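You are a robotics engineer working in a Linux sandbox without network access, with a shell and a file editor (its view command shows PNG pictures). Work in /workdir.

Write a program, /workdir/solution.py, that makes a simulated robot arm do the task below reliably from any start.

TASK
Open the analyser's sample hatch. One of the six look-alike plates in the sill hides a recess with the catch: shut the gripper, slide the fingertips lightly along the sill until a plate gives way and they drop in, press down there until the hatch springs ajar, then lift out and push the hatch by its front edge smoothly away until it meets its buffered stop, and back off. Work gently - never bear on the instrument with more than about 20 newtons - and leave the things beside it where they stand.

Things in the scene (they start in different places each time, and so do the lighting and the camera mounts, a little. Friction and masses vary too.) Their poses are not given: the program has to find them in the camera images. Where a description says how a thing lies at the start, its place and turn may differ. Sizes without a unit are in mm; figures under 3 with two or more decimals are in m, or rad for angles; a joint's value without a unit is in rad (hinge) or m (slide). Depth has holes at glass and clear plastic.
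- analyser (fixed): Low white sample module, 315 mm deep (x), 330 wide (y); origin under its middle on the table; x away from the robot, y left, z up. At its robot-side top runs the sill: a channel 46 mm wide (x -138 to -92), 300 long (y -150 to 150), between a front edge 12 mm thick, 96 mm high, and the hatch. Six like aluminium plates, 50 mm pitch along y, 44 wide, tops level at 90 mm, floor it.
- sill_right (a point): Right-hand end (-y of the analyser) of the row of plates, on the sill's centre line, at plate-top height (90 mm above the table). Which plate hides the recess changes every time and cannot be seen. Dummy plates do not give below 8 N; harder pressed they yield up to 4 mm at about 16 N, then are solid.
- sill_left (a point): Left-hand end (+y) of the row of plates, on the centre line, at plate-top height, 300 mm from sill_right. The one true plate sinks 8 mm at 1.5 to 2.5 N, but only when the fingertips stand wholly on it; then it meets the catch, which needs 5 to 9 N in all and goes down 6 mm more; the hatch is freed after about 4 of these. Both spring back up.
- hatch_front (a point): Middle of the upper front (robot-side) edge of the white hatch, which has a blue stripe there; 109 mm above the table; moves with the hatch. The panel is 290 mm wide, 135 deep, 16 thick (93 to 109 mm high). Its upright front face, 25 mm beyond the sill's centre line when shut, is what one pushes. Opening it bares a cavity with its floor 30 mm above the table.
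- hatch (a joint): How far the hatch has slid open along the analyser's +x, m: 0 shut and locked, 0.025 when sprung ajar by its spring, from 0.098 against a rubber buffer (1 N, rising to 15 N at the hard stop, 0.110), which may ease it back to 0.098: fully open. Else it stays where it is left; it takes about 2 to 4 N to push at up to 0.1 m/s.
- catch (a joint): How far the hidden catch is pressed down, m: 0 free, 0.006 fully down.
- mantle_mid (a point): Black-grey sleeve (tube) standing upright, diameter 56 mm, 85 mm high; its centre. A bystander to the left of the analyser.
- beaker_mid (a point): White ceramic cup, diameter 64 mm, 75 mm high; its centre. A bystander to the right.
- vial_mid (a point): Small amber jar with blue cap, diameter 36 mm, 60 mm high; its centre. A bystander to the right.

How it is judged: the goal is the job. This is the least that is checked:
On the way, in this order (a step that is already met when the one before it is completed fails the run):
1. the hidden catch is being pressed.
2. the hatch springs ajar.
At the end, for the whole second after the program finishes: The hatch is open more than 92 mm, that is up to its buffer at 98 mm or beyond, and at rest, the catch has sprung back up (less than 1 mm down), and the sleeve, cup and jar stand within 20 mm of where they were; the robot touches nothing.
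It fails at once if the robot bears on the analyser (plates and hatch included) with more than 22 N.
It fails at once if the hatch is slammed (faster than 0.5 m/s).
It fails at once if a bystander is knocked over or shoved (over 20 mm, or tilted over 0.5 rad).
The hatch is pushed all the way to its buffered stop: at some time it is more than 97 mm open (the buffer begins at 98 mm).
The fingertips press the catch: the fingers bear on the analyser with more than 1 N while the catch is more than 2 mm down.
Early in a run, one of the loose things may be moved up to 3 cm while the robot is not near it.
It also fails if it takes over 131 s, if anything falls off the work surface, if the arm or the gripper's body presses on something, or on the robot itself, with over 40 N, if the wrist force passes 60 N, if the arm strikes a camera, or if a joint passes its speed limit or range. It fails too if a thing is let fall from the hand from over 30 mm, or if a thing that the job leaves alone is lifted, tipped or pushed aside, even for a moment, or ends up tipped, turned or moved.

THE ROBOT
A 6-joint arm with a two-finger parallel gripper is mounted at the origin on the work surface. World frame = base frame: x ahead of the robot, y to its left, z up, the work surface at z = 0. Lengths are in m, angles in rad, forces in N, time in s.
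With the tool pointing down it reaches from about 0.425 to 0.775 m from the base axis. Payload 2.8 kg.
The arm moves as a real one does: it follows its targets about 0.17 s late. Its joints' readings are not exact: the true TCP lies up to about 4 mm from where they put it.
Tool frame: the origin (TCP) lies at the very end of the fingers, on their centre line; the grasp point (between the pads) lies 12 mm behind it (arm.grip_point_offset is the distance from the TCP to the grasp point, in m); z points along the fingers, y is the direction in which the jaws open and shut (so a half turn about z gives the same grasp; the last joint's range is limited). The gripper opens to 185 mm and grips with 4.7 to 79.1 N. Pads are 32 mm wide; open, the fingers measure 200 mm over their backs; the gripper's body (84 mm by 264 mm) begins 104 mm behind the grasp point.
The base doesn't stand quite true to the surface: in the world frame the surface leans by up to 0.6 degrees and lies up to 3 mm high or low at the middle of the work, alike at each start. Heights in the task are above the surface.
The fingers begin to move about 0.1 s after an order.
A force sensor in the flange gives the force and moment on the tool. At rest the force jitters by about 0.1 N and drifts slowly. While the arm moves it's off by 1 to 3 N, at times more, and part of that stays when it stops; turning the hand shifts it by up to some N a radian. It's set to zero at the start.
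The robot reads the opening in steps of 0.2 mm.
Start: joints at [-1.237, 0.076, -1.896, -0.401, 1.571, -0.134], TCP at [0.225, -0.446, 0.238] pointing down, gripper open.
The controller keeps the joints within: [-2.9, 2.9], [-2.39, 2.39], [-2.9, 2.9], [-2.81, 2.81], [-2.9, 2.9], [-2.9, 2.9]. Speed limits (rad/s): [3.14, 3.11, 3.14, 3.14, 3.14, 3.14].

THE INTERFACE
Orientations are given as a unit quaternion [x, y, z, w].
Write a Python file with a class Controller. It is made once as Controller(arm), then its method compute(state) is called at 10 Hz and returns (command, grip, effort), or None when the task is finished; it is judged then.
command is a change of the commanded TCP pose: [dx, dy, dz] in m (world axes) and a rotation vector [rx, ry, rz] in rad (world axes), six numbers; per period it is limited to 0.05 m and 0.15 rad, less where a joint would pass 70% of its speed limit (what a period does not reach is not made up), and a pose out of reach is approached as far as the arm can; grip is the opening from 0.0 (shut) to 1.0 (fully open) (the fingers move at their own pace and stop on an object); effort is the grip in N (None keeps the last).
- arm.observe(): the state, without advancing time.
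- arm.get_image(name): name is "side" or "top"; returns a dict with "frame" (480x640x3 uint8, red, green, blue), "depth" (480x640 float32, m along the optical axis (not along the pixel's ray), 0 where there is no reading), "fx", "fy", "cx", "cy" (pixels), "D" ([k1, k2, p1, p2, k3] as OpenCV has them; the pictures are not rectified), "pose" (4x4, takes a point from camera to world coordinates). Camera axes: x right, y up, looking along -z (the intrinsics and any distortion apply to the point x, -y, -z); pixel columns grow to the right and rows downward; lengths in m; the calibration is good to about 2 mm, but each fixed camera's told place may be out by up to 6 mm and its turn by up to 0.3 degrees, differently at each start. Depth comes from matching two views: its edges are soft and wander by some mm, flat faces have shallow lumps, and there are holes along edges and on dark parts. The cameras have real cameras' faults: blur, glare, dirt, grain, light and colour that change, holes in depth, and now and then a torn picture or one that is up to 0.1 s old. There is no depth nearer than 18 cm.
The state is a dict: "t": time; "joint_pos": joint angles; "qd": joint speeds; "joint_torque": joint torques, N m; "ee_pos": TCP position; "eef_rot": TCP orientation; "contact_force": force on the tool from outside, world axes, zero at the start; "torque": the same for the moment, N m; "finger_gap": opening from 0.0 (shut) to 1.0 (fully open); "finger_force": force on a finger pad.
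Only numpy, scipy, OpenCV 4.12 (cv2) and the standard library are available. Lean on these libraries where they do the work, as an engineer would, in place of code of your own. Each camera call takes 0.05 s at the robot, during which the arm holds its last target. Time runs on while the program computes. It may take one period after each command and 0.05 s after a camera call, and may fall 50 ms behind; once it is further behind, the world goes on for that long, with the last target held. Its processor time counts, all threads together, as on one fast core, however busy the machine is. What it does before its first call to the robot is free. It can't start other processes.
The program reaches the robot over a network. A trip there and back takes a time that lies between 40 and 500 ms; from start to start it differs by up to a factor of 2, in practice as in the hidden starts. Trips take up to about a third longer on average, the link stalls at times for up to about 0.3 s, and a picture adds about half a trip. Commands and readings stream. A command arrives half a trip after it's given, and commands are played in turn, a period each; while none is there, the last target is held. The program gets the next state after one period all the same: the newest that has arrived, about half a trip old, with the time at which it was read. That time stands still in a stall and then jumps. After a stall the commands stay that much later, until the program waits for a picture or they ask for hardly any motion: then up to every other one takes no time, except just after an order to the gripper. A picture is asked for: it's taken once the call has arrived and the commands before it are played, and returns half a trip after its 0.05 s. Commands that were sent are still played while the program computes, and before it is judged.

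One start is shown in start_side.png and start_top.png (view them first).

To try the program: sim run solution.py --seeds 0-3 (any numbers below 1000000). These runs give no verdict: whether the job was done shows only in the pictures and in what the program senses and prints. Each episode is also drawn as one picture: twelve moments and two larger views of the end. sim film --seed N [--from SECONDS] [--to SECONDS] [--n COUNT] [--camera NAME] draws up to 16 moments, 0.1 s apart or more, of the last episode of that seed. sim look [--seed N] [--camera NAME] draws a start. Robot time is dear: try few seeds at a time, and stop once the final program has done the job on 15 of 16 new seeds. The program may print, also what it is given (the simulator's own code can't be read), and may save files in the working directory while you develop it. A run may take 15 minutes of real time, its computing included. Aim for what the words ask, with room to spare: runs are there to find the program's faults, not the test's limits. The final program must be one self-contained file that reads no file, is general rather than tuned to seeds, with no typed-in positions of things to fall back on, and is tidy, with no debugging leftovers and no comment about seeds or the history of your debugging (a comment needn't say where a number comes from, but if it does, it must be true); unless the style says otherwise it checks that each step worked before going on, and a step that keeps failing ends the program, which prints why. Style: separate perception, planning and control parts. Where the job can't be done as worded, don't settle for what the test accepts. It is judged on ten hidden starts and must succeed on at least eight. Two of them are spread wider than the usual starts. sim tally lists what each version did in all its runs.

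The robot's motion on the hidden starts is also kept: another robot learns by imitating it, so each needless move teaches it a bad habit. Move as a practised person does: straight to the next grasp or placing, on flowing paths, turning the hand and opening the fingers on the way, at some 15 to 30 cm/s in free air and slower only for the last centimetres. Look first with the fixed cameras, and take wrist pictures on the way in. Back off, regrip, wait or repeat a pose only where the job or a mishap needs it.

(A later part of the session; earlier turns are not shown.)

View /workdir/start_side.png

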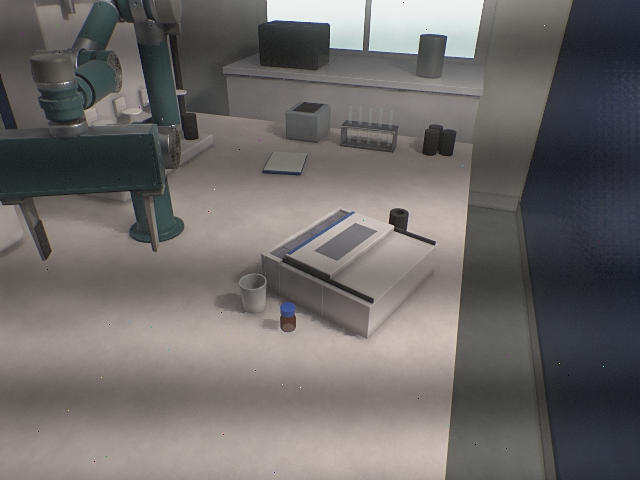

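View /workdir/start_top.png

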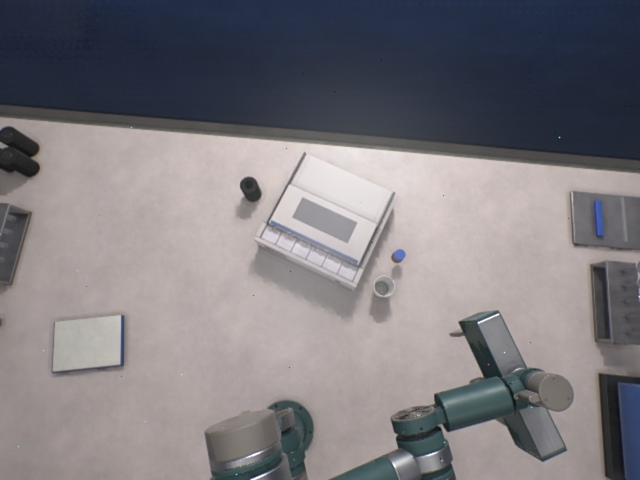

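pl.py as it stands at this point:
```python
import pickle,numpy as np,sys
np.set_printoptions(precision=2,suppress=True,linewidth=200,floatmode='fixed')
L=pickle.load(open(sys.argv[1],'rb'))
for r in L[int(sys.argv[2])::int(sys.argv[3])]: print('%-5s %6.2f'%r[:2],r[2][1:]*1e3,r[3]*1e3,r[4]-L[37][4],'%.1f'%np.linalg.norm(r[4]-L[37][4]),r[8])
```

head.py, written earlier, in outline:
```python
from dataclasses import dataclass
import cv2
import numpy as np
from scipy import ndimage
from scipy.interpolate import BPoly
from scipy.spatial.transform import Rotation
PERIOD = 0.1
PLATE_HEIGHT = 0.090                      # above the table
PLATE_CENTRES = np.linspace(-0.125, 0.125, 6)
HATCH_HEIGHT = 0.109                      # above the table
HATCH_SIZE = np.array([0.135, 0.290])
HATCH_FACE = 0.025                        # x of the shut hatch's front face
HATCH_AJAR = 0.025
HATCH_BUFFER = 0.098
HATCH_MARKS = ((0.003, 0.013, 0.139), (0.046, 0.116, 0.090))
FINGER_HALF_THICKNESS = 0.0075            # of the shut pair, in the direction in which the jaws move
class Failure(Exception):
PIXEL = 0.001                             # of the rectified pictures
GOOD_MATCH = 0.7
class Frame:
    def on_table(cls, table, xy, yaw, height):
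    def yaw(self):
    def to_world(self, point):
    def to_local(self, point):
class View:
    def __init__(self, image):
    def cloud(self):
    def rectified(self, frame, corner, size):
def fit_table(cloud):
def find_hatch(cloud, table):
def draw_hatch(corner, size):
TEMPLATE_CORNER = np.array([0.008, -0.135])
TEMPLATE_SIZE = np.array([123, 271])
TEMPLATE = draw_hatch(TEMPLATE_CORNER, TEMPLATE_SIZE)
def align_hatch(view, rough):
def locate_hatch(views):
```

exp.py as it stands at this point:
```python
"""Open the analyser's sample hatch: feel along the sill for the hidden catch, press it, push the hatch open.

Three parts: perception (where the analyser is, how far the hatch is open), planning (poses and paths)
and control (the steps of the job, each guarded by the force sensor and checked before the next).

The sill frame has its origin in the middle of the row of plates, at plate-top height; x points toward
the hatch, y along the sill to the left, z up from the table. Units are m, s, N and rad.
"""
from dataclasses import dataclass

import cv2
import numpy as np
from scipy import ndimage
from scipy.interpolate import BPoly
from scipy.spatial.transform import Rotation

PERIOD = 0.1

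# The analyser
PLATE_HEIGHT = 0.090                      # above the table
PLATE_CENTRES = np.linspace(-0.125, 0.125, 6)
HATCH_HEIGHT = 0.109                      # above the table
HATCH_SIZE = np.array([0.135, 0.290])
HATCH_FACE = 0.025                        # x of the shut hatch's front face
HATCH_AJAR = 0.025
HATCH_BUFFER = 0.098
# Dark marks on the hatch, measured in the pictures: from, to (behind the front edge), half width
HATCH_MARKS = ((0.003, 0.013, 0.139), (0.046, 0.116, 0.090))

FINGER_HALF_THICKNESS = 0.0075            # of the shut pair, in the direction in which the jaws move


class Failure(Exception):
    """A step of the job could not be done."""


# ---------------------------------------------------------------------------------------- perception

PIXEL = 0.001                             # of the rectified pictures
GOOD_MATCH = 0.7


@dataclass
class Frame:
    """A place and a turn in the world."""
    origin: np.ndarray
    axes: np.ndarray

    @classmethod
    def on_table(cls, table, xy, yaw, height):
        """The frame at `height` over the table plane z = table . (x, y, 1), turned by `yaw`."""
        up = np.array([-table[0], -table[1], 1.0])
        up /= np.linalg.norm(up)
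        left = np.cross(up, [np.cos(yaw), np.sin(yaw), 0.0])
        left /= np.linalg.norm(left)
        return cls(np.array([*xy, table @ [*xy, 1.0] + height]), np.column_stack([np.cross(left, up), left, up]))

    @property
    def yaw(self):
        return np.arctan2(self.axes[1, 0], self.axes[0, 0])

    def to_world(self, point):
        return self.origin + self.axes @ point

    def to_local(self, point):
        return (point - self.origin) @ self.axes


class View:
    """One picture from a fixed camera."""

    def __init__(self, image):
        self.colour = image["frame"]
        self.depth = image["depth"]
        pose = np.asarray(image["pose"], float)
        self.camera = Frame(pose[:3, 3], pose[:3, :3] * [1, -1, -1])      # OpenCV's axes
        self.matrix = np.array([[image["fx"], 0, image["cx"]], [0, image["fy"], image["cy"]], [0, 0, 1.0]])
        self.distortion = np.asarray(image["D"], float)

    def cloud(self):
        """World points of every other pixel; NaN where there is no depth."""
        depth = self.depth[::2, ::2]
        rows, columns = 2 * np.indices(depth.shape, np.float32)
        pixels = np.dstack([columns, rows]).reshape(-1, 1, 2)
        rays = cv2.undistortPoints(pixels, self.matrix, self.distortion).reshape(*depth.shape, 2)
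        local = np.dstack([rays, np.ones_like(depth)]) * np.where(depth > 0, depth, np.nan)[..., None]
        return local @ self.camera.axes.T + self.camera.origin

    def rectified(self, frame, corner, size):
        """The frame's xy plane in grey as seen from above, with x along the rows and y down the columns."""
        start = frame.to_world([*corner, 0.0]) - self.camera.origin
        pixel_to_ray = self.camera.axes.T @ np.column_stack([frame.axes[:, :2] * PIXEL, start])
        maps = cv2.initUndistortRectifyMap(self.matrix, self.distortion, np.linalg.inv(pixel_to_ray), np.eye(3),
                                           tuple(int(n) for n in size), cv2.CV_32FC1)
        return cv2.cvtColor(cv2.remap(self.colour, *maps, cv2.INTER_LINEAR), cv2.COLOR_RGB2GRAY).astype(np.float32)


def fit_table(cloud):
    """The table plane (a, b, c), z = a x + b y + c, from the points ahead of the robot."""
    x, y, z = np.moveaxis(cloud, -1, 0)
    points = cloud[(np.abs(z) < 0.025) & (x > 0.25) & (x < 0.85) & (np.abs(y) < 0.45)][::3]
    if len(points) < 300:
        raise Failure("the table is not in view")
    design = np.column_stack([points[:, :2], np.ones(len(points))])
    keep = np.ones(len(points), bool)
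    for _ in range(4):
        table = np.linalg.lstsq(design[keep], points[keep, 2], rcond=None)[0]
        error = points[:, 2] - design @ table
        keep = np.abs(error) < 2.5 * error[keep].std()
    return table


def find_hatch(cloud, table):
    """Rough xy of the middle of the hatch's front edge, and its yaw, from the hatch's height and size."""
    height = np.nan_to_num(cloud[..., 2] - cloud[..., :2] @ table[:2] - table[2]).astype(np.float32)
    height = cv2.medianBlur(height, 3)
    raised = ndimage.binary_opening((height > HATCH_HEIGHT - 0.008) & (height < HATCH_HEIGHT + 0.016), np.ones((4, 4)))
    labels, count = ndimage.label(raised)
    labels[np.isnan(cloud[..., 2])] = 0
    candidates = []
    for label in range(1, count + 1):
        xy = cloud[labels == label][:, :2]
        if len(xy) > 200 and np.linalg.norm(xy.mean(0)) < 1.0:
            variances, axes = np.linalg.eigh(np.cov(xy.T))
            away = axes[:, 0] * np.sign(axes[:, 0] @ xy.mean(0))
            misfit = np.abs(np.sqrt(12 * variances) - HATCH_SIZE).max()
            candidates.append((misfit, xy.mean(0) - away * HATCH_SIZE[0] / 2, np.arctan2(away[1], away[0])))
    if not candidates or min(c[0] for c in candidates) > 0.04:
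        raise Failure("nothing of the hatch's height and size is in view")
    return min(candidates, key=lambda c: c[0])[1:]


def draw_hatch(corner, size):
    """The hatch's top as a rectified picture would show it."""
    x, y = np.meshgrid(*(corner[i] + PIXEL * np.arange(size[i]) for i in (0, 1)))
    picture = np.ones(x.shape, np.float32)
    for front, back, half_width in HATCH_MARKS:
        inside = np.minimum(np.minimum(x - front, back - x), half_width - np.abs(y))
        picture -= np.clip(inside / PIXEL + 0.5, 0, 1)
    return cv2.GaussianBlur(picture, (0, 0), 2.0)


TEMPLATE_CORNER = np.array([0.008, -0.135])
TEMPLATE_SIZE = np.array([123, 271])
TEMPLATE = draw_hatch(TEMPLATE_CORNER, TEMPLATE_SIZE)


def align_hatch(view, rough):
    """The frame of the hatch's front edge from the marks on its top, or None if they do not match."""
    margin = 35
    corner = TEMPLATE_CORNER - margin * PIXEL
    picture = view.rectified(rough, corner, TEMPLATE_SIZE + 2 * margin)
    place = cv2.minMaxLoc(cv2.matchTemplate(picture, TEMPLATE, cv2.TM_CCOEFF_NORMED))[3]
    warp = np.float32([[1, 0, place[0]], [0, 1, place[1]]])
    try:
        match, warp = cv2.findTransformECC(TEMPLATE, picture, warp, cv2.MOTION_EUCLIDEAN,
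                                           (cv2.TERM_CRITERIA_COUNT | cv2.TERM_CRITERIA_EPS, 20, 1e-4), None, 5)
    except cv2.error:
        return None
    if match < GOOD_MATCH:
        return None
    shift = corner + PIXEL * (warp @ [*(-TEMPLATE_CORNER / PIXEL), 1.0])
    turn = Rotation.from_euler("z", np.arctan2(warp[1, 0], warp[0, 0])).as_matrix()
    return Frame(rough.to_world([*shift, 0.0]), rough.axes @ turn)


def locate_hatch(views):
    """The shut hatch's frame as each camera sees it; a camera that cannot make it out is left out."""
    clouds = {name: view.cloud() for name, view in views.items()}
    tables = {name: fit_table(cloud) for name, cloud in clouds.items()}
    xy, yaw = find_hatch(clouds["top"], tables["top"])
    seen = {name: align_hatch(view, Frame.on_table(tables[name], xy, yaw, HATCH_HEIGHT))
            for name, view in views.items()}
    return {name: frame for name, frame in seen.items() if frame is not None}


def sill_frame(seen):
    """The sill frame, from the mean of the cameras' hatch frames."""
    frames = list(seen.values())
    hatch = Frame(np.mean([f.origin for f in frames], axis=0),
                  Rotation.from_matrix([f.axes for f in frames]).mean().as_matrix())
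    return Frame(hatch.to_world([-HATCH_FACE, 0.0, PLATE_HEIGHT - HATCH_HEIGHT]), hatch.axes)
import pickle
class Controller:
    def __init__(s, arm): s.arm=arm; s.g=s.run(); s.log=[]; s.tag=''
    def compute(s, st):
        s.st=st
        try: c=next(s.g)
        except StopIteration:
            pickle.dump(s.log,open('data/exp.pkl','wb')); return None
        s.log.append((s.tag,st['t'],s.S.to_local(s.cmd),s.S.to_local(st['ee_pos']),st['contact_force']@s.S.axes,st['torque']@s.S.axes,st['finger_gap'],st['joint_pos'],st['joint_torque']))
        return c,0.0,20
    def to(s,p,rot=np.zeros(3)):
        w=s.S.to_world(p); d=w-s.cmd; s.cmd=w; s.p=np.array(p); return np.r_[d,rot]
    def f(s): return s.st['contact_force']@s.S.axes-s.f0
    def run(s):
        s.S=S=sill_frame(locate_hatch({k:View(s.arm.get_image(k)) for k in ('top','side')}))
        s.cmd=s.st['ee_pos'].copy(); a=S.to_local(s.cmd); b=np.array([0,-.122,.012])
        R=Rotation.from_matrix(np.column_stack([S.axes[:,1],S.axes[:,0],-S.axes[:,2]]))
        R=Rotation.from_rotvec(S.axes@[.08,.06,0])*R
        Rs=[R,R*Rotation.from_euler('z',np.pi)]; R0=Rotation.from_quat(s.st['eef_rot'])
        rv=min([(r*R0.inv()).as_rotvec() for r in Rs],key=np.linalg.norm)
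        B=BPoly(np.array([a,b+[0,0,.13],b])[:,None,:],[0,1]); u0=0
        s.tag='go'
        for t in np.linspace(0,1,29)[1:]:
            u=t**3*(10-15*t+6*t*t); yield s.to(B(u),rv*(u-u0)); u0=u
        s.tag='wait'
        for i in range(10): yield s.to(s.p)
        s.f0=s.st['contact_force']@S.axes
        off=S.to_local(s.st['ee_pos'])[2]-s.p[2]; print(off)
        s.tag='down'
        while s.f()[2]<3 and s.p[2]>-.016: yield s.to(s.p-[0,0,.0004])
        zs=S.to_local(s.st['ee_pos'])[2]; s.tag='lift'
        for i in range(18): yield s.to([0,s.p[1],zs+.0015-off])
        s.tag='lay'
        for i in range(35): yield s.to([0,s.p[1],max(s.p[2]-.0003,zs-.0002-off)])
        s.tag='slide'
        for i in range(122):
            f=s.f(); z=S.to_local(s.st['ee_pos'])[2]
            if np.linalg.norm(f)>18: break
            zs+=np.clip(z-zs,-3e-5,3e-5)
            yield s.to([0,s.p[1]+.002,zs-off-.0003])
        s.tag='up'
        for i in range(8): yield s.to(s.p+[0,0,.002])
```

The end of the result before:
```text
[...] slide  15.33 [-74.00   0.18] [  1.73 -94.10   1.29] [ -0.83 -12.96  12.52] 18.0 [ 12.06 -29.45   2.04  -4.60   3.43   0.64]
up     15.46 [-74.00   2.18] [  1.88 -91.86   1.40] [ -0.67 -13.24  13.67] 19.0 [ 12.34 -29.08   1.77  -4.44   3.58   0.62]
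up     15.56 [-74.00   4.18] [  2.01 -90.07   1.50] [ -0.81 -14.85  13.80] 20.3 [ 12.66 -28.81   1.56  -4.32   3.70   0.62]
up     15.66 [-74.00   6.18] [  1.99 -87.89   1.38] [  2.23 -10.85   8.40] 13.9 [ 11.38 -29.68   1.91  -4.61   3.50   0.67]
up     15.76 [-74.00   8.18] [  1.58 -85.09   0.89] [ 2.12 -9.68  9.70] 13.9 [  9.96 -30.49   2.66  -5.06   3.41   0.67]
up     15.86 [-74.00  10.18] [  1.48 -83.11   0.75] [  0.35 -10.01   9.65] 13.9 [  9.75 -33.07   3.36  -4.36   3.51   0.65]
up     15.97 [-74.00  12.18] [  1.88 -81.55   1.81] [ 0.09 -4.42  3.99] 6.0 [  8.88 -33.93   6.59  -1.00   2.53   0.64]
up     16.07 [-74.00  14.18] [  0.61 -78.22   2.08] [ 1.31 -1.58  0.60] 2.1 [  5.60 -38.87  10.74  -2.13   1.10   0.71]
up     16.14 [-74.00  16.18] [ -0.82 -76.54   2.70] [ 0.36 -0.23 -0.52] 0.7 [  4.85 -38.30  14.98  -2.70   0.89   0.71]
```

```bash
cd /workdir; which gcc cc g++ clang tcc; python3 -c "import numba"; python3 pl.py data/exp1.pkl 0 2 | head -32
```

```text
go      0.00 [-437.25  145.11] [-214.99 -437.52  145.12] [-5.28  1.40 -0.38] 5.5 [  0.20 -20.64  23.74  -5.41   0.01   0.00]
go      0.93 [-430.99  145.04] [-214.81 -437.84  145.56] [-5.39  1.46 -0.82] 5.6 [  0.19 -20.66  24.56  -5.40   0.01  -0.00]
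go      1.16 [-411.10  144.62] [-214.81 -437.84  145.56] [-5.33  1.10 -0.68] 5.5 [  0.99 -21.26  24.31  -5.41   0.01   0.11]
go      1.34 [-375.58  143.11] [-213.98 -437.19  145.59] [-5.82  1.07 -1.34] 6.1 [  7.21 -33.25  18.07  -5.55  -0.08   0.78]
go      1.52 [-327.71  139.21] [-206.43 -429.18  147.54] [-6.34  0.78  0.12] 6.4 [  8.59 -32.22   9.40  -4.96  -0.55   0.89]
go      1.73 [-274.33  131.40] [-190.03 -405.18  146.67] [-5.47  1.45 -0.89] 5.7 [  9.38 -30.54  10.79  -3.50  -0.72   0.98]
go      1.97 [-223.34  118.60] [-156.85 -358.09  144.48] [-3.54  0.73 -0.53] 3.7 [  6.18 -26.40  11.60  -2.78  -0.77   0.85]
go      2.12 [-181.23  100.83] [-135.35 -325.55  141.51] [-5.62  0.47 -0.39] 5.7 [ 10.65 -14.35  11.82  -4.93  -0.68   1.09]
go      2.34 [-151.38   79.53] [-100.08 -271.92  134.32] [-3.17  2.04  0.03] 3.8 [ 6.69 -2.37 15.45 -8.13  0.74  1.01]
go      2.52 [-133.70   57.36] [ -71.41 -224.84  119.34] [-4.04  0.85 -0.46] 4.2 [ 4.94 -5.57 25.79 -8.48  0.81  0.94]
go      2.74 [-125.38   37.55] [ -41.14 -180.11  100.20] [-1.75  2.30 -1.30] 3.2 [ 3.76 -9.17 23.15 -8.33  0.79  0.85]
go      2.95 [-122.58   22.89] [ -20.94 -150.21   78.17] [-0.94  1.20  0.20] 1.5 [  3.49 -13.07  20.47  -8.46   0.82   0.80]
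go      3.12 [-122.03   14.69] [  -8.01 -135.91   61.60] [-0.48  0.62 -0.18] 0.8 [  3.82 -15.13   7.80  -8.18   0.85   0.75]
go      3.31 [-122.00   12.11] [  -1.91 -127.68   43.83] [ 0.20 -0.29 -0.65] 0.7 [  4.27 -17.08   9.23  -8.32   0.88   0.73]
wait    3.52 [-122.00   12.00] [   0.03 -123.67   25.96] [ 0.31  0.13 -0.89] 0.9 [  4.80 -19.11   9.24  -8.22   0.91   0.71]
wait    3.75 [-122.00   12.00] [   0.19 -122.61   15.86] [ 0.02 -0.10 -0.78] 0.8 [  4.22 -19.35   9.01  -8.07   0.92   0.69]
wait    3.96 [-122.00   12.00] [   0.34 -122.36   13.37] [ 0.06 -0.38  0.00] 0.4 [  3.69 -17.94   8.67  -8.03   0.90   0.69]
wait    4.14 [-122.00   12.00] [   0.39 -122.31   13.08] [-0.28 -0.50 -0.11] 0.6 [  3.29 -17.27   8.52  -8.01   0.92   0.70]
wait    4.36 [-122.00   12.00] [   0.32 -122.27   12.89] [ 0.01 -0.07 -0.12] 0.1 [  2.80 -17.27   8.51  -8.01   0.92   0.70]
down    4.57 [-122.00   11.60] [   0.29 -122.26   12.81] [ 0.08 -0.28 -0.06] 0.3 [  2.33 -17.26   8.51  -8.00   0.92   0.71]
down    4.77 [-122.00   10.80] [   0.28 -122.25   12.79] [-0.15 -0.32 -0.21] 0.4 [  1.86 -17.24   8.50  -8.01   0.93   0.70]
down    4.96 [-122.00   10.00] [   0.26 -122.24   12.76] [-0.07 -0.19 -0.01] 0.2 [  1.41 -16.87   8.38  -8.20   0.92   0.69]
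down    5.13 [-122.00    9.20] [   0.31 -122.26   12.35] [-0.29 -0.54 -0.11] 0.6 [  0.99 -17.05   8.41  -8.01   0.92   0.70]
down    5.36 [-122.00    8.40] [   0.27 -122.24   11.42] [-0.13 -0.26  0.32] 0.4 [  0.43 -17.23   8.43  -8.03   0.91   0.68]
down    5.57 [-122.00    7.60] [   0.27 -122.23   10.60] [-0.06 -0.62  0.10] 0.6 [ -0.11 -17.23   8.40  -8.04   0.93   0.66]
down    5.72 [-122.00    6.80] [   0.27 -122.23   10.00] [ 0.11 -0.30 -0.21] 0.4 [ -0.50 -17.24   8.38  -8.02   0.92   0.64]
down    5.97 [-122.00    6.00] [   0.28 -122.22    9.01] [ 0.24 -0.54  0.28] 0.7 [ -1.17 -17.27   8.34  -8.02   0.91   0.62]
down    6.14 [-122.00    5.20] [   0.28 -122.21    8.31] [ 0.00 -0.19 -0.04] 0.2 [ -1.66 -17.29   8.32  -8.02   0.92   0.59]
down    6.35 [-122.00    4.40] [   0.28 -122.21    7.47] [ 0.12 -0.07  0.15] 0.2 [ -2.26 -17.30   8.29  -8.02   0.92   0.56]
down    6.56 [-122.00    3.60] [   0.28 -122.20    6.64] [ 0.03 -0.57 -0.23] 0.6 [ -2.87 -17.34   8.26  -8.03   0.92   0.53]
down    6.76 [-122.00    2.80] [   0.28 -122.20    5.84] [ 0.01 -0.14  0.18] 0.2 [ -3.48 -17.35   8.23  -8.03   0.91   0.48]
down    6.96 [-122.00    2.00] [   0.28 -122.19    5.04] [-0.19 -0.10 -0.03] 0.2 [ -4.10 -17.37   8.20  -8.02   0.91   0.44]
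which: no gcc in (/usr/local/sbin:/usr/local/bin:/usr/sbin:/usr/bin:/sbin:/bin)
which: no cc in (/usr/local/sbin:/usr/local/bin:/usr/sbin:/usr/bin:/sbin:/bin)
which: no g++ in (/usr/local/sbin:/usr/local/bin:/usr/sbin:/usr/bin:/sbin:/bin)
which: no clang in (/usr/local/sbin:/usr/local/bin:/usr/sbin:/usr/bin:/sbin:/bin)
which: no tcc in (/usr/local/sbin:/usr/local/bin:/usr/sbin:/usr/bin:/sbin:/bin)
Traceback (most recent call last):
  File "<string>", line 1, in <module>
    import numba
ModuleNotFoundError: No module named 'numba'
Exception ignored on flushing sys.stdout:
BrokenPipeError: [Errno 32] Broken pipe
```

```bash
cd /workdir; python3 - <<'E'
s=open('exp.py').read()
s=s.replace("[.08,.06,0]","[.08,0,0]").replace("data/exp.pkl','wb'","data/exp_%d.pkl'%(s.S.origin[0]*1e3),'wb'")
i=s.index("        zs=S.to_local")
s=s[:i]+'''        zs=S.to_local(s.st['ee_pos'])[2]+.0001; s.tag='lift'
        for i in range(5): yield s.to([0,s.p[1],zs+.003-off])
        s.tag='lay'
        for i in range(30): yield s.to([0,s.p[1],max(s.p[2]-.0005,zs-.0005-off)])
        s.tag='slide'
        for i in range(160):
            f=s.f(); z=S.to_local(s.st['ee_pos'])[2]
            if np.linalg.norm(f)>18: break
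            if 2.8<f[2]<8: zs+=np.clip(.5*(z-zs),-5e-5,5e-5)
            yield s.to([0,s.p[1]+.0015,zs-off-.0005+max(0,f[2]-6)*.0002])
        s.tag='up'
        for i in range(8): yield s.to(s.p+[0,0,.002])
'''
open('exp.py','w').write(s)
E
sim run exp.py --seeds 0; ls data/exp*; python3 pl.py data/exp_516.pkl 68 1
```

```text
seed 0: ran (16.77 s)
  peaks (forces smoothed over 0.04 s; joint_speed as a share of its limit): {'wrist_N': 17.86, 'joint_speed': 0.33}
  printed:
    0.0008170900884046529
seed 0 drawn, picture: /workdir/pics/film_19_0.png
1 run
data/exp.pkl
data/exp0.pkl
data/exp1.pkl
data/exp_516.pkl
down    7.56 [-122.00   -0.40] [   0.23 -122.48    2.64] [ 0.34 -0.16 -0.03] 0.4 [ -4.09 -16.64   7.52  -8.14   0.95   0.29]
down    7.65 [-122.00   -0.80] [   0.24 -122.47    2.27] [ 0.24 -0.25  0.03] 0.3 [ -4.04 -16.65   7.50  -8.15   0.95   0.26]
down    7.76 [-122.00   -1.20] [   0.25 -122.47    1.85] [0.04 0.23 0.53] 0.6 [ -3.99 -16.63   7.48  -8.10   0.95   0.23]
lift    7.86 [-122.00    3.92] [   0.34 -122.50    1.63] [-3.94  1.04  6.09] 7.3 [ -3.94 -14.71   7.30  -8.08   0.95   0.21]
lift    7.97 [-122.00    3.92] [   0.37 -122.51    1.47] [-6.47  1.69  9.03] 11.2 [ -3.95 -12.83   7.48  -8.19   0.96   0.19]
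lift    8.07 [-122.00    3.92] [   0.38 -122.51    1.16] [-6.87  1.89  9.67] 12.0 [ -3.96 -12.95   7.47  -8.19   0.96   0.19]
lift    8.14 [-122.00    3.92] [   0.38 -122.51    0.88] [-7.20  1.84 10.31] 12.7 [ -3.96 -12.88   7.46  -8.20   0.96   0.19]
lift    8.26 [-122.00    3.92] [   0.39 -122.51    0.59] [-6.84  1.81 10.99] 13.1 [ -3.93 -21.77   9.36  -6.32   0.96   0.19]
lay     8.37 [-122.00    3.42] [   0.24 -122.47    0.93] [ 0.00 -0.78  9.54] 9.6 [ -3.85 -33.83  15.16  -0.86   0.96   0.20]
lay     8.46 [-122.00    2.92] [  -0.23 -122.32    1.70] [ 3.07 -1.11  3.71] 4.9 [ -3.84 -31.72  16.63  -1.31   0.96   0.22]
lay     8.56 [-122.00    2.42] [  -0.91 -122.09    1.72] [ 2.92 -0.97  3.00] 4.3 [ -3.78 -34.53  17.64  -1.35   0.96   0.20]
lay     8.65 [-122.00    1.92] [  -1.41 -121.92    1.83] [ 1.30 -0.98  0.60] 1.7 [ -3.70 -35.75  19.40  -2.35   0.96   0.19]
lay     8.76 [-122.00    1.42] [  -1.45 -121.91    2.30] [ 0.40  0.06 -0.24] 0.5 [ -3.61 -36.01  20.52  -2.84   0.96   0.16]
lay     8.86 [-122.00    0.92] [  -0.89 -122.10    2.94] [ 0.08 -0.30 -0.45] 0.5 [ -3.54 -35.55  19.98  -3.48   0.94   0.12]
lay     8.94 [-122.00    0.42] [  -0.73 -122.16    3.07] [ 0.26 -0.29 -0.32] 0.5 [ -3.49 -33.62  20.07  -4.68   0.95   0.11]
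lay     9.00 [-122.00    0.42] [  -0.72 -122.16    3.07] [-0.03 -0.23 -0.31] 0.4 [ -3.44 -31.51  19.95  -5.82   0.96   0.10]
lay     9.17 [-122.00    0.42] [  -0.35 -122.29    3.36] [ 0.09 -0.21 -0.19] 0.3 [ -3.34 -22.51  18.55  -8.17   0.95   0.05]
lay     9.24 [-122.00    0.42] [   0.35 -122.52    3.89] [-0.16 -0.25 -0.23] 0.4 [ -3.30 -16.99  17.53  -8.14   0.95   0.03]
lay     9.35 [-122.00    0.42] [   1.05 -122.76    4.08] [ 0.25 -0.22 -0.03] 0.3 [ -3.24 -15.15  15.60  -8.08   0.95  -0.00]
lay     9.45 [-122.00    0.42] [   1.27 -122.82    3.29] [-0.05 -0.22 -0.17] 0.3 [ -3.20 -17.13  13.55  -8.12   0.95  -0.02]
lay     9.57 [-122.00    0.42] [   1.34 -122.84    2.53] [ 0.12 -0.33 -0.08] 0.4 [ -3.14 -17.48  11.48  -8.15   0.95  -0.06]
lay     9.67 [-122.00    0.42] [   1.38 -122.85    2.31] [-0.27 -0.65 -0.17] 0.7 [ -3.09 -17.05   9.77  -8.14   0.96  -0.10]
lay     9.74 [-122.00    0.42] [   1.40 -122.86    2.25] [-0.44 -0.46 -0.08] 0.6 [ -3.05 -16.89   8.51  -8.13   0.96  -0.11]
lay     9.87 [-122.00    0.42] [   1.42 -122.86    2.19] [-0.04 -0.54 -0.34] 0.6 [ -2.98 -16.82   6.41  -8.14   0.95  -0.16]
lay     9.97 [-122.00    0.42] [   1.00 -122.72    1.84] [ 0.22 -0.88  0.13] 0.9 [ -2.92 -16.77   7.53  -8.09   0.95  -0.18]
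lay    10.06 [-122.00    0.42] [   0.98 -122.71    1.83] [ 1.24 -0.59  1.32] 1.9 [ -2.88 -16.46   6.61  -7.59   0.94  -0.21]
lay    10.13 [-122.00    0.42] [   0.94 -122.70    1.80] [ 1.36 -1.07  1.13] 2.1 [ -2.84 -16.31   6.39  -7.49   0.95  -0.23]
lay    10.27 [-122.00    0.42] [   0.84 -122.67    1.72] [ 1.77 -0.98  1.77] 2.7 [ -2.78 -16.07   5.86  -7.51   0.95  -0.26]
lay    10.32 [-122.00    0.42] [   0.82 -122.66    1.71] [ 1.97 -1.17  2.33] 3.3 [ -2.74 -15.97   5.68  -7.49   0.95  -0.28]
lay    10.46 [-122.00    0.42] [   0.83 -122.67    1.71] [ 2.06 -1.37  2.37] 3.4 [ -2.67 -15.70   5.70  -7.01   0.95  -0.32]
lay    10.54 [-122.00    0.42] [   0.83 -122.67    1.71] [ 2.30 -1.22  2.29] 3.5 [ -2.62 -15.52   5.56  -6.95   0.95  -0.35]
lay    10.65 [-122.00    0.42] [   0.82 -122.66    1.71] [ 2.43 -1.22  2.53] 3.7 [ -2.56 -15.30   5.43  -6.89   0.94  -0.37]
lay    10.75 [-122.00    0.42] [   0.81 -122.66    1.70] [ 2.13 -1.27  2.50] 3.5 [ -2.50 -15.10   5.34  -6.82   0.95  -0.39]
lay    10.86 [-122.00    0.42] [   0.81 -122.66    1.70] [ 2.66 -1.40  2.75] 4.1 [ -2.45 -14.87   5.27  -6.78   0.94  -0.42]
lay    10.94 [-122.00    0.42] [   0.81 -122.66    1.70] [ 2.73 -1.51  2.78] 4.2 [ -2.39 -14.70   5.21  -6.75   0.94  -0.44]
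lay    11.07 [-122.00    0.42] [   0.80 -122.66    1.70] [ 2.68 -1.27  2.75] 4.0 [ -2.32 -14.42   5.15  -6.70   0.94  -0.48]
lay    11.16 [-122.00    0.42] [   0.81 -122.66    1.70] [ 2.50 -1.53  2.92] 4.1 [ -2.28 -14.23   5.12  -6.68   0.94  -0.51]
lay    11.26 [-122.00    0.42] [   0.80 -122.66    1.70] [ 2.69 -1.68  2.86] 4.3 [ -2.29 -14.23   5.10  -6.68   0.95  -0.51]
slide  11.33 [-120.50    0.40] [   0.80 -122.66    1.69] [ 2.68 -1.47  2.82] 4.2 [ -2.28 -14.24   5.10  -6.68   0.94  -0.50]
slide  11.45 [-119.00    0.39] [   0.81 -122.66    1.70] [ 2.54 -1.38  2.83] 4.0 [ -2.28 -14.24   5.11  -6.68   0.94  -0.51]
slide  11.56 [-117.50    0.38] [   0.81 -122.66    1.70] [ 2.70 -1.62  3.01] 4.4 [ -2.29 -14.25   5.11  -6.68   0.94  -0.52]
slide  11.64 [-116.00    0.38] [   0.81 -122.66    1.70] [ 2.48 -1.64  2.97] 4.2 [ -2.28 -14.24   5.11  -6.69   0.94  -0.51]
slide  11.75 [-114.50    0.38] [   0.80 -122.66    1.69] [ 2.81 -1.62  2.86] 4.3 [ -0.99 -14.45   4.74  -6.59   0.94  -0.42]
slide  11.87 [-113.00    0.36] [   0.75 -122.64    1.66] [ 3.54 -2.07  4.47] 6.1 [  4.60 -15.60   3.97  -6.02   0.97   0.43]
slide  11.96 [-111.50    0.33] [   0.71 -122.48    1.62] [ 3.29 -5.44  5.81] 8.6 [  7.68 -17.01   3.16  -5.57   1.02   0.74]
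slide  12.05 [-110.00    0.74] [   0.68 -122.05    1.57] [ 0.84 -8.69  8.03] 11.9 [  9.61 -18.21   2.76  -5.29   1.28   0.74]
slide  12.12 [-108.50    0.93] [   0.66 -121.56    1.52] [ 0.83 -9.43  8.96] 13.0 [ 10.02 -19.20   2.52  -5.21   1.49   0.73]
slide  12.27 [-107.00    0.96] [   0.60 -119.76    1.27] [ 0.09 -9.67  9.13] 13.3 [ 10.01 -20.97   2.48  -5.15   1.57   0.72]
slide  12.34 [-105.50    1.04] [   0.57 -118.73    1.14] [ 0.26 -9.47  9.52] 13.4 [ 10.10 -21.83   2.41  -5.12   1.63   0.72]
slide  12.47 [-104.00    1.12] [   0.53 -116.97    0.93] [ 0.09 -9.55  9.89] 13.7 [ 10.26 -24.33   2.33  -4.99   1.71   0.72]
slide  12.54 [-102.50    1.14] [   0.49 -115.90    0.79] [  0.57 -10.02  10.01] 14.2 [ 10.37 -26.98   2.13  -4.92   1.74   0.72]
slide  12.61 [-101.00    1.19] [   0.45 -114.95    0.67] [  0.48 -10.12  10.27] 14.4 [ 10.45 -28.94   1.97  -4.86   1.79   0.72]
slide  12.75 [-99.50   1.31] [   0.38 -112.94    0.42] [  0.19 -10.88  10.87] 15.4 [ 10.66 -31.62   1.79  -4.75   1.89   0.71]
slide  12.85 [-98.00   1.25] [   0.34 -111.49    0.48] [  0.20 -10.68  10.54] 15.0 [ 10.65 -29.93   1.94  -4.85   1.93   0.72]
slide  12.97 [-96.50   1.29] [   0.31 -109.73    0.56] [  0.57 -10.91  10.74] 15.3 [ 10.56 -29.96   2.03  -4.90   1.96   0.71]
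slide  13.05 [-95.00   1.21] [   0.28 -108.48    0.58] [  0.49 -10.78  10.35] 15.0 [ 10.54 -30.06   2.07  -4.93   1.98   0.71]
slide  13.13 [-93.50   1.27] [   0.26 -107.23    0.59] [  0.18 -10.52  10.65] 15.0 [ 10.54 -30.15   2.12  -4.94   2.02   0.72]
slide  13.22 [-92.00   1.21] [   0.24 -105.99    0.62] [  0.20 -10.63  10.35] 14.8 [ 10.51 -30.14   2.15  -4.98   2.04   0.71]
slide  13.35 [-90.50   1.21] [   0.23 -103.99    0.65] [  0.15 -10.62  10.36] 14.8 [ 10.47 -30.09   2.21  -5.01   2.07   0.72]
slide  13.43 [-89.00   1.25] [   0.22 -102.76    0.64] [ -0.61 -10.43  10.54] 14.8 [ 10.52 -30.08   2.21  -5.02   2.11   0.72]
slide  13.55 [-87.50   1.32] [   0.27 -101.15    0.69] [ -0.72 -11.13  10.91] 15.6 [ 11.03 -29.77   2.09  -4.94   2.14   0.71]
slide  13.65 [-86.00   1.31] [  0.33 -99.78   0.76] [ -0.62 -11.64  10.87] 15.9 [ 11.19 -29.53   1.95  -4.89   2.17   0.70]
slide  13.77 [-84.50   1.49] [  0.39 -98.11   0.81] [ -0.51 -12.03  11.77] 16.8 [ 11.30 -29.48   1.87  -4.81   2.20   0.71]
slide  13.82 [-83.00   1.48] [  0.43 -97.44   0.84] [ -0.46 -12.55  11.71] 17.2 [ 11.57 -29.28   1.77  -4.76   2.22   0.69]
slide  13.95 [-81.50   1.56] [  0.51 -95.69   0.95] [ -1.13 -12.54  12.13] 17.5 [ 11.68 -29.16   1.61  -4.66   2.42   0.71]
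slide  14.06 [-80.00   1.58] [  0.57 -94.16   1.06] [ -0.63 -12.25  12.22] 17.3 [ 11.76 -28.96   1.51  -4.61   2.45   0.71]
slide  14.13 [-78.50   1.58] [  0.61 -93.09   1.12] [ -0.51 -12.81  12.22] 17.7 [ 11.89 -28.94   1.46  -4.56   2.47   0.71]
slide  14.26 [-77.00   1.53] [  0.66 -91.27   1.25] [ -0.31 -12.94  11.96] 17.6 [ 11.82 -28.85   1.39  -4.56   2.52   0.72]
up     14.36 [-77.00   3.53] [  0.70 -89.82   1.34] [ -0.42 -13.46  12.22] 18.2 [ 12.00 -28.78   1.36  -4.51   2.55   0.71]
up     14.44 [-77.00   5.53] [  0.69 -88.56   1.36] [  0.73 -12.54  10.85] 16.6 [ 11.67 -29.11   1.45  -4.58   2.56   0.72]
up     14.55 [-77.00   7.53] [  0.38 -86.44   1.02] [ 1.29 -9.83  9.61] 13.8 [  9.87 -30.43   2.19  -5.09   2.60   0.73]
up     14.66 [-77.00   9.53] [  0.20 -84.63   0.78] [  0.06 -10.33   9.62] 14.1 [ 10.26 -31.05   2.33  -5.13   2.63   0.72]
up     14.77 [-77.00  11.53] [  0.16 -83.12   0.81] [-0.12 -9.75  9.55] 13.6 [  9.83 -32.43   3.09  -4.21   2.65   0.70]
up     14.86 [-77.00  13.53] [  0.41 -81.67   1.68] [-0.14 -1.59  0.55] 1.7 [  6.87 -34.92   5.84  -1.89   1.35   0.70]
up     14.93 [-77.00  15.53] [ -0.50 -79.43   1.85] [ 0.32 -0.56 -0.64] 0.9 [  4.94 -38.92   9.34  -2.60   0.96   0.70]
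up     15.06 [-77.00  17.53] [ -2.17 -77.57   3.61] [-0.12 -0.10 -0.10] 0.2 [  4.76 -36.51  17.59  -2.68   0.91   0.70]
```

```bash
cd /workdir; cat > model.py <<'E'
"""Offline stand-in for the arm + sill, identified from logged runs (development only)."""
import numpy as np, math
from scipy.spatial.transform import Rotation as Ro
H,A2,A3,D4,D5,D6=0.26358,0.36394,0.2775,0.06682,0.21233,0.27965
def ry(a): c,s=math.cos(a),math.sin(a); return np.array([[c,0,s],[0,1,0],[-s,0,c]])
def rz(a): c,s=math.cos(a),math.sin(a); return np.array([[c,-s,0],[s,c,0],[0,0,1]])
Q0=np.array([-1.237,0.076,-1.896,-0.4012,1.5708,-0.134])
T6=np.eye(3); S6=1
def fk(q):
    Z=rz(q[0]); p2=Z@[0,D4,H]; p3=p2+Z@ry(q[1])[:,2]*A2; p4=p3+Z@ry(q[1]-q[2])[:,2]*A3
    C=Z@ry(q[1]-q[2]+q[3]); p5=p4+C[:,2]*D5; D=C@rz(q[4]); p=p5-D[:,1]*D6
    ax=np.array([[0,0,1],Z[:,1],-Z[:,1],Z[:,1],C[:,2],-D[:,1]]); o=np.array([[0,0,0],p2,p3,p4,p5,p5])
    return p,D@ry(-q[5])@T6,np.vstack([np.cross(ax,p-o).T,ax.T])
T6=fk(Q0+[0,.00075,-.00044,.0007,0,0])[1].T@Ro.from_quat([8.51738435e-01,-5.23966324e-01,-7.46212194e-04,-6.10275817e-04]).as_matrix()
def ik(q,p,R):
    for _ in range(4):
        a,B,J=fk(q); q=q+np.linalg.solve(J,np.r_[p-a,Ro.from_matrix(R@B.T).as_rotvec()])
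    return q
class World:
    def __init__(s,S,true=9,trip=.3,mu=1.,seed=0,fs=1.,stall=.01,sink=2.,catch=7.):
        s.S=S; s.true=true; s.mu=mu; s.rng=np.random.default_rng(seed); s.trip=trip; s.stall=stall; s.sink=sink; s.catch=catch
        s.kp=np.array([3300,3300,1750,850,420,300.]); s.tf=np.array([5.1,9.9,6.6,2.8,.8,.7])*fs; s.kd=s.kp*.07
        s.q=Q0+[0,.00075,-.00044,.0007,0,0]; s.qt=Q0.copy(); s.qa=Q0.copy(); s.qf=Q0.copy(); s.I=np.zeros(6)
        s.pc,s.Rc,_=fk(Q0); s.t=0; s.queue=[]; s.until=0; s.hist=[]; s.F=np.zeros(3); s.N=0; s.br=np.zeros(2); s.wall={}; s.over={}
        s.peak=0; s.hatch=0; s.free=False; s.maxh=0; s.drift=np.array([5,-1.5,.2]); s.dt=.0025; s.tr=[]; s.link=0; s.k=0; s.record()
    def record(s):
        p,R,J=fk(s.q); s.p,s.R,s.J,s.qJ=p,R,J,s.q.copy()
        s.hist.append(dict(t=s.t,ee_pos=p,eef_rot=Ro.from_matrix(R).as_quat(),contact_force=s.S.axes@(s.F+s.drift*min(1,s.t/3))+s.rng.normal(0,.18,3),torque=np.zeros(3),joint_pos=s.q.copy(),finger_gap=max(0,1-s.t/2)))
        A=s.S.axes; s.Jl=A.T@J[:3]; s.pl=s.S.to_local(p); ex=A.T@R[:,0]; s.ex=ex*np.sign(ex[1]); s.Jw=A.T@J[3:]
        s.tr.append((s.t,*(s.pl-.016*s.ex),*s.F))
    def law(s,k,d):
        if k==s.true:
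            f=s.sink*(.75+.25*d/.008) if d<.008 else s.catch+(d-.008)*150 if d<.014 else s.catch+.9+(d-.014)*6e4
            if d>.008: f=min(f,s.sink+(d-.008)*6e4)
            if d>.012 and not s.free: s.free=True; s.hatch=.025
        else: f=8.6+1700*d+max(0,d-.004)*6e4
        return min(f,d*4e4)
    def step(s):
        if s.t>=s.until-1e-9 and s.queue and s.queue[0][0]<=s.t:
            c=s.queue.pop(0)[1]; s.pc=s.pc+c[:3]; s.Rc=Ro.from_rotvec(c[3:]).as_matrix()@s.Rc; s.qa=s.qt; s.qt=ik(s.qt,s.pc,s.Rc); s.until=s.t+.1
        u=min(1,1-(s.until-s.t)/.1); v=(s.qa+(s.qt-s.qa)*u-s.qf)/.12; s.qf=s.qf+v*s.dt
        p=s.pl+s.Jl@(s.q-s.qJ); ex=s.ex; y0,z0=p[1]-.016*ex[1],p[2]-.016*ex[2]; y1=y0+.032*ex[1]; sl=ex[2]/ex[1]
        N=0;Fy=0;Fx=0;yc=0
        if p[2]<.005 and abs(p[0])<.03:
            for k in range(6):
                a,b=-.1495+.05*k,-.1005+.05*k
                if y1<a or y0>b: s.over[k]=False; continue
                ya=max(a,y0) if sl>0 else min(b,y1); d=-(z0+sl*(ya-y0))
                if not s.over.get(k): s.wall[k]=d>.0002 and min(y1-a,b-y0)<.002
                s.over[k]=True
                if d<.0002: s.wall[k]=False
                if s.wall[k]: Fy+=-(y1-a)*4e4 if y1-a<b-y0 else (b-y0)*4e4
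                elif d>0:
                    f=s.law(k,d); N+=f; yc+=f*(ya-p[1])
                    if ya>y0 and sl>0: Fy-=f*sl
        if p[2]<.019 and s.free:
            pen=p[0]+.0075-.025-s.hatch
            if 0<pen<.005:
                Fx=-pen*3e4; res=3+(1+(s.hatch-.098)*1170 if s.hatch>.098 else 0)
                if -Fx>res: s.hatch=min(.110,s.hatch+(-Fx-res)/3e4)
                s.maxh=max(s.maxh,s.hatch)
        n=math.hypot(*s.br)
        if n>s.mu*N: s.br*=s.mu*N/n
        s.F=np.array([s.br[0]+Fx,s.br[1]+Fy,N]); s.peak=max(s.peak,np.linalg.norm(s.F)); e=s.qf-s.q
        if N+abs(Fx)+abs(Fy)<3: s.I+=3*s.kp*e*s.dt
        tq=s.kp*e+s.I+s.kd*v+s.F@s.Jl+yc*s.Jw[0]
        dq=np.sign(tq)*np.maximum(0,np.abs(tq)-s.tf)/s.kd*s.dt; s.q=s.q+dq; s.br=s.br-(s.Jl[:2]@dq)*2e4
        s.t+=s.dt; s.k+=1
        if s.k%8==0: s.record()
    def advance(s,T):
        for _ in range(round(T/s.dt)): s.step()
    def observe(s):
        t=s.t-s.trip/2*s.rng.uniform(1,1.25)
        if s.t<s.link: t=min(t,s.stalled)
        s.seen=max(getattr(s,'seen',0),min(len(s.hist)-1,int(t/.02))); return s.hist[s.seen]
    def send(s,c):
        if s.rng.random()<s.stall and s.t>s.link: s.link=s.t+s.rng.uniform(.1,.3); s.stalled=s.t-s.trip/2
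        s.queue.append((max(s.t,s.link)+s.trip/2*1.2,np.array(c,float))); s.advance(.1)
    def get_image(s,name):
        s.advance(s.trip/2)
        while s.queue or s.t<s.until: s.step()
        h=s.hatch; s.advance(.05+s.trip); return h
E
cat > replay.py <<'E'
from model import *
from head import Frame
import pickle,sys
np.set_printoptions(precision=2,suppress=True,linewidth=200,floatmode='fixed')
R=Ro.from_rotvec([0.004877,-0.008378,0.18722]).as_matrix().T; S=Frame(np.array([0.516694,-0.056556,0.088446]),R)
for f,tilt in (('data/exp0.pkl',0),('data/exp_516.pkl',.08)):
    L=pickle.load(open(f,'rb')); W=World(Frame(S.to_world([0,-.005,.00055]),R),trip=.33,stall=0); W.advance(.9)
    Rt=Ro.from_rotvec(R@[tilt,0,0])*Ro.from_matrix(np.column_stack([R[:,1],R[:,0],-R[:,2]])); R0=Ro.from_quat(W.hist[0]['eef_rot'])
    rv=min([(r*R0.inv()).as_rotvec() for r in (Rt,Rt*Ro.from_euler('z',np.pi))],key=np.linalg.norm)
    prev=W.hist[0]['ee_pos']
    for i,r in enumerate(L):
        st=W.observe(); w=S.to_world(r[2]); W.send(np.r_[w-prev,rv/20*(i<20)]); prev=w
        if i>66 and i%3==0: print(r[0],r[3]*1e3,r[4]-L[37][4],'|',S.to_local(st['ee_pos'])*1e3,st['contact_force']@R-W.drift)
E
time python3 replay.py
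```

```text
down [   0.26 -125.34    2.27] [ 0.23 -0.28  0.01] | [   0.20 -125.26    2.40] [-0.23 -0.03  0.35]
down [   0.26 -125.33    1.00] [ 0.20 -0.19 -0.10] | [   0.20 -125.25    1.20] [ 0.05  0.08 -0.35]
hold [   0.34 -125.35    0.32] [-6.53  1.57  9.47] | [   0.46 -125.32    0.38] [-5.04  1.40  7.90]
hold [   0.35 -125.35   -0.77] [-8.11  1.66 11.30] | [   0.54 -125.34   -0.47] [-6.94  2.15 10.33]
hold [   0.35 -125.35   -1.02] [-8.63  1.48 11.37] | [   0.56 -125.34   -0.83] [-7.27  1.78 10.96]
reg [   0.35 -125.35   -1.03] [-8.73  1.54 11.61] | [   0.57 -125.34   -0.86] [-7.60  1.87 11.09]
reg [   0.35 -125.35   -1.02] [-8.67  1.57 11.41] | [   0.57 -125.34   -0.86] [-7.30  2.33 10.82]
reg [   0.35 -125.35   -1.03] [-9.16  1.54 11.59] | [   0.57 -125.34   -0.86] [-7.23  1.88 11.05]
reg [   0.35 -125.35   -1.02] [-8.40  1.84 11.66] | [   0.57 -125.34   -0.86] [-7.61  2.15 10.95]
reg [   0.34 -125.35   -1.03] [-8.90  1.66 11.76] | [   0.57 -125.34   -0.86] [-7.17  1.99 10.87]
reg [   0.35 -125.35   -1.03] [-8.67  1.69 11.68] | [   0.57 -125.34   -0.86] [-7.05  1.92 10.88]
slide [   0.33 -125.35   -1.03] [-6.79  1.02 11.65] | [   0.46 -125.31   -0.95] [-4.93  1.28 10.96]
slide [   0.30 -125.34   -0.88] [-3.33 -0.14 11.31] | [   0.35 -125.28   -0.91] [-3.34  0.65 10.72]
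slide [   0.31 -125.26   -0.12] [-4.12 -6.74 10.06] | [   0.41 -124.90   -0.31] [-3.94 -7.26 10.23]
slide [   1.22 -120.38    0.65] [-0.69 -4.26  3.11] | [   1.24 -120.63    0.56] [-0.69 -4.36  4.56]
slide [   0.21 -111.70    0.66] [ 0.60 -1.58  0.75] | [   1.31 -114.06    0.60] [-0.34 -3.81  3.88]
slide [   0.04 -104.23    1.17] [-0.23 -0.05 -0.06] | [   1.16 -108.07    0.56] [ 0.33 -5.37  5.13]
slide [ -0.25 -98.71   0.98] [-0.29 -0.66  0.17] | [   1.08 -102.60    0.51] [-0.01 -6.89  7.13]
slide [ -0.42 -92.75   0.72] [ 0.30 -0.83 -0.06] | [  1.03 -96.77   0.46] [ 0.22 -9.33  9.08]
slide [  0.08 -86.86   0.96] [ 0.04 -0.72  0.08] | [  1.11 -90.87   0.41] [-0.02 -9.88  9.63]
slide [  0.20 -80.91   0.91] [-0.15 -0.66 -0.47] | [  1.08 -84.45   0.19] [ 0.00 -9.46  9.20]
slide [  0.22 -74.94   0.79] [-0.71 -0.56  0.01] | [  1.12 -78.48   0.06] [ 0.13 -9.37  9.56]
slide [  0.25 -68.67   0.63] [-0.08 -0.69 -0.35] | [  1.17 -72.51  -0.06] [ 0.04 -9.77 10.06]
slide [  0.33 -62.93   0.57] [-0.05 -1.12  0.29] | [  1.22 -70.11   0.15] [ -0.42 -25.02   9.83]
slide [  0.44 -56.91   0.54] [-0.15 -2.33  1.13] | [  1.26 -69.55   0.65] [ -0.51 -46.85   9.12]
slide [  0.47 -50.79   0.50] [-0.54 -2.85  2.39] | [  1.15 -68.92   1.00] [  0.93 -66.64   4.62]
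slide [  0.42 -44.91   0.44] [ 0.20 -2.84  2.77] | [  0.82 -68.32   1.22] [  0.93 -87.23   1.75]
slide [  0.37 -38.86   0.43] [ 0.82 -2.56  2.26] | [  0.58 -65.91   1.31] [-0.55 -9.18  8.92]
slide [  0.29 -32.31   0.42] [ 0.39 -1.87  0.92] | [  1.92 -38.53   0.23] [ 0.07 -9.70  9.50]
slide [  0.19 -27.40   0.45] [-0.15 -1.67  1.11] | [  1.88 -31.41   0.25] [ 0.30 -9.77  9.90]
slide [  0.40 -21.68   0.36] [ 0.02 -7.67  7.41] | [  1.74 -25.36   0.28] [ 0.14 -9.24  9.43]
up [  0.29 -16.72   0.34] [  0.66 -10.49   9.65] | [  1.52 -20.19   0.31] [  1.03 -21.48   9.04]
up [  0.01 -11.55   0.34] [  0.31 -12.36  12.11] | [  1.14 -19.72   0.39] [  4.56 -39.26   9.33]
up [-0.57 -7.06  0.37] [ 1.75 -4.16  3.07] | [  0.57 -18.22   0.93] [ 2.08 -8.24  8.69]
up [-0.98 -4.69  6.40] [ 0.08  0.22 -0.78] | [-1.70 -5.56  4.94] [-0.00  0.11  0.25]
up [ 0.03 -4.79 13.62] [-0.16 -0.19 -0.28] | [-0.50 -5.25 12.29] [-0.31  0.20  0.08]
up [ 0.31 -4.84 18.62] [ 0.03 -0.22  0.13] | [-0.00 -5.30 18.35] [ 0.05 -0.15  0.04]
down [   0.24 -122.47    2.27] [ 0.24 -0.25  0.03] | [   0.20 -122.26    2.40] [-0.23 -0.03  0.35]
lift [   0.37 -122.51    1.47] [-6.47  1.69  9.03] | [   0.43 -122.33    1.61] [-4.49  1.50  7.04]
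lift [   0.39 -122.51    0.59] [-6.84  1.81 10.99] | [   0.54 -122.35    0.72] [-6.90  1.99 10.19]
lay [  -0.91 -122.09    1.72] [ 2.92 -0.97  3.00] | [  -0.38 -122.06    1.69] [ 4.14 -1.12  4.50]
lay [  -0.89 -122.10    2.94] [ 0.08 -0.30 -0.45] | [  -0.77 -121.92    1.70] [ 3.92 -1.44  4.11]
lay [  -0.35 -122.29    3.36] [ 0.09 -0.21 -0.19] | [  -0.77 -121.92    1.70] [ 3.63 -1.36  4.19]
lay [   1.27 -122.82    3.29] [-0.05 -0.22 -0.17] | [  -0.35 -122.06    1.57] [-5.04  2.03  8.73]
lay [   1.40 -122.86    2.25] [-0.44 -0.46 -0.08] | [  -0.26 -122.09    1.31] [-6.83  2.14  9.41]
lay [   0.98 -122.71    1.83] [ 1.24 -0.59  1.32] | [  -0.26 -122.09    1.28] [-7.34  2.45  9.37]
lay [   0.82 -122.66    1.71] [ 1.97 -1.17  2.33] | [  -0.25 -122.09    1.28] [-6.91  2.29  9.30]
lay [   0.82 -122.66    1.71] [ 2.43 -1.22  2.53] | [  -0.25 -122.09    1.28] [-6.80  2.22  9.31]
lay [   0.81 -122.66    1.70] [ 2.73 -1.51  2.78] | [  -0.25 -122.09    1.28] [-6.79  2.21  9.25]
lay [   0.80 -122.66    1.70] [ 2.69 -1.68  2.86] | [  -0.25 -122.09    1.28] [-7.39  2.22  9.06]
slide [   0.81 -122.66    1.70] [ 2.70 -1.62  3.01] | [  -0.25 -122.09    1.28] [-6.92  1.85  9.53]
slide [   0.75 -122.64    1.66] [ 3.54 -2.07  4.47] | [  -0.18 -121.96    1.32] [-8.55 -0.12  9.49]
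slide [   0.66 -121.56    1.52] [ 0.83 -9.43  8.96] | [   0.80 -118.72    1.69] [-0.88 -3.34  3.43]
slide [   0.53 -116.97    0.93] [ 0.09 -9.55  9.89] | [   1.26 -114.67    1.60] [-0.51 -6.99  6.79]
slide [   0.38 -112.94    0.42] [  0.19 -10.88  10.87] | [   1.53 -110.98    1.44] [-0.42 -9.01  9.25]
slide [   0.28 -108.48    0.58] [  0.49 -10.78  10.35] | [   1.56 -106.59    1.33] [ 0.19 -9.47  9.23]
slide [   0.23 -103.99    0.65] [  0.15 -10.62  10.36] | [   1.52 -102.11    1.44] [ 0.26 -9.25  9.00]
slide [  0.33 -99.78   0.76] [ -0.62 -11.64  10.87] | [  1.49 -97.36   1.41] [ 0.06 -9.22  8.96]
slide [  0.51 -95.69   0.95] [ -1.13 -12.54  12.13] | [  1.50 -92.92   1.41] [-0.01 -9.44  9.59]
slide [  0.66 -91.27   1.25] [ -0.31 -12.94  11.96] | [  1.49 -88.44   1.53] [ 0.49 -8.73  9.02]
up [  0.38 -86.44   1.02] [ 1.29 -9.83  9.61] | [  1.36 -84.50   1.53] [ 0.18 -8.57  8.72]
up [  0.41 -81.67   1.68] [-0.14 -1.59  0.55] | [  1.24 -79.47   1.81] [ 0.06 -0.21 -0.00]

real	0m4.082s
user	0m4.369s
sys	0m0.232s
```

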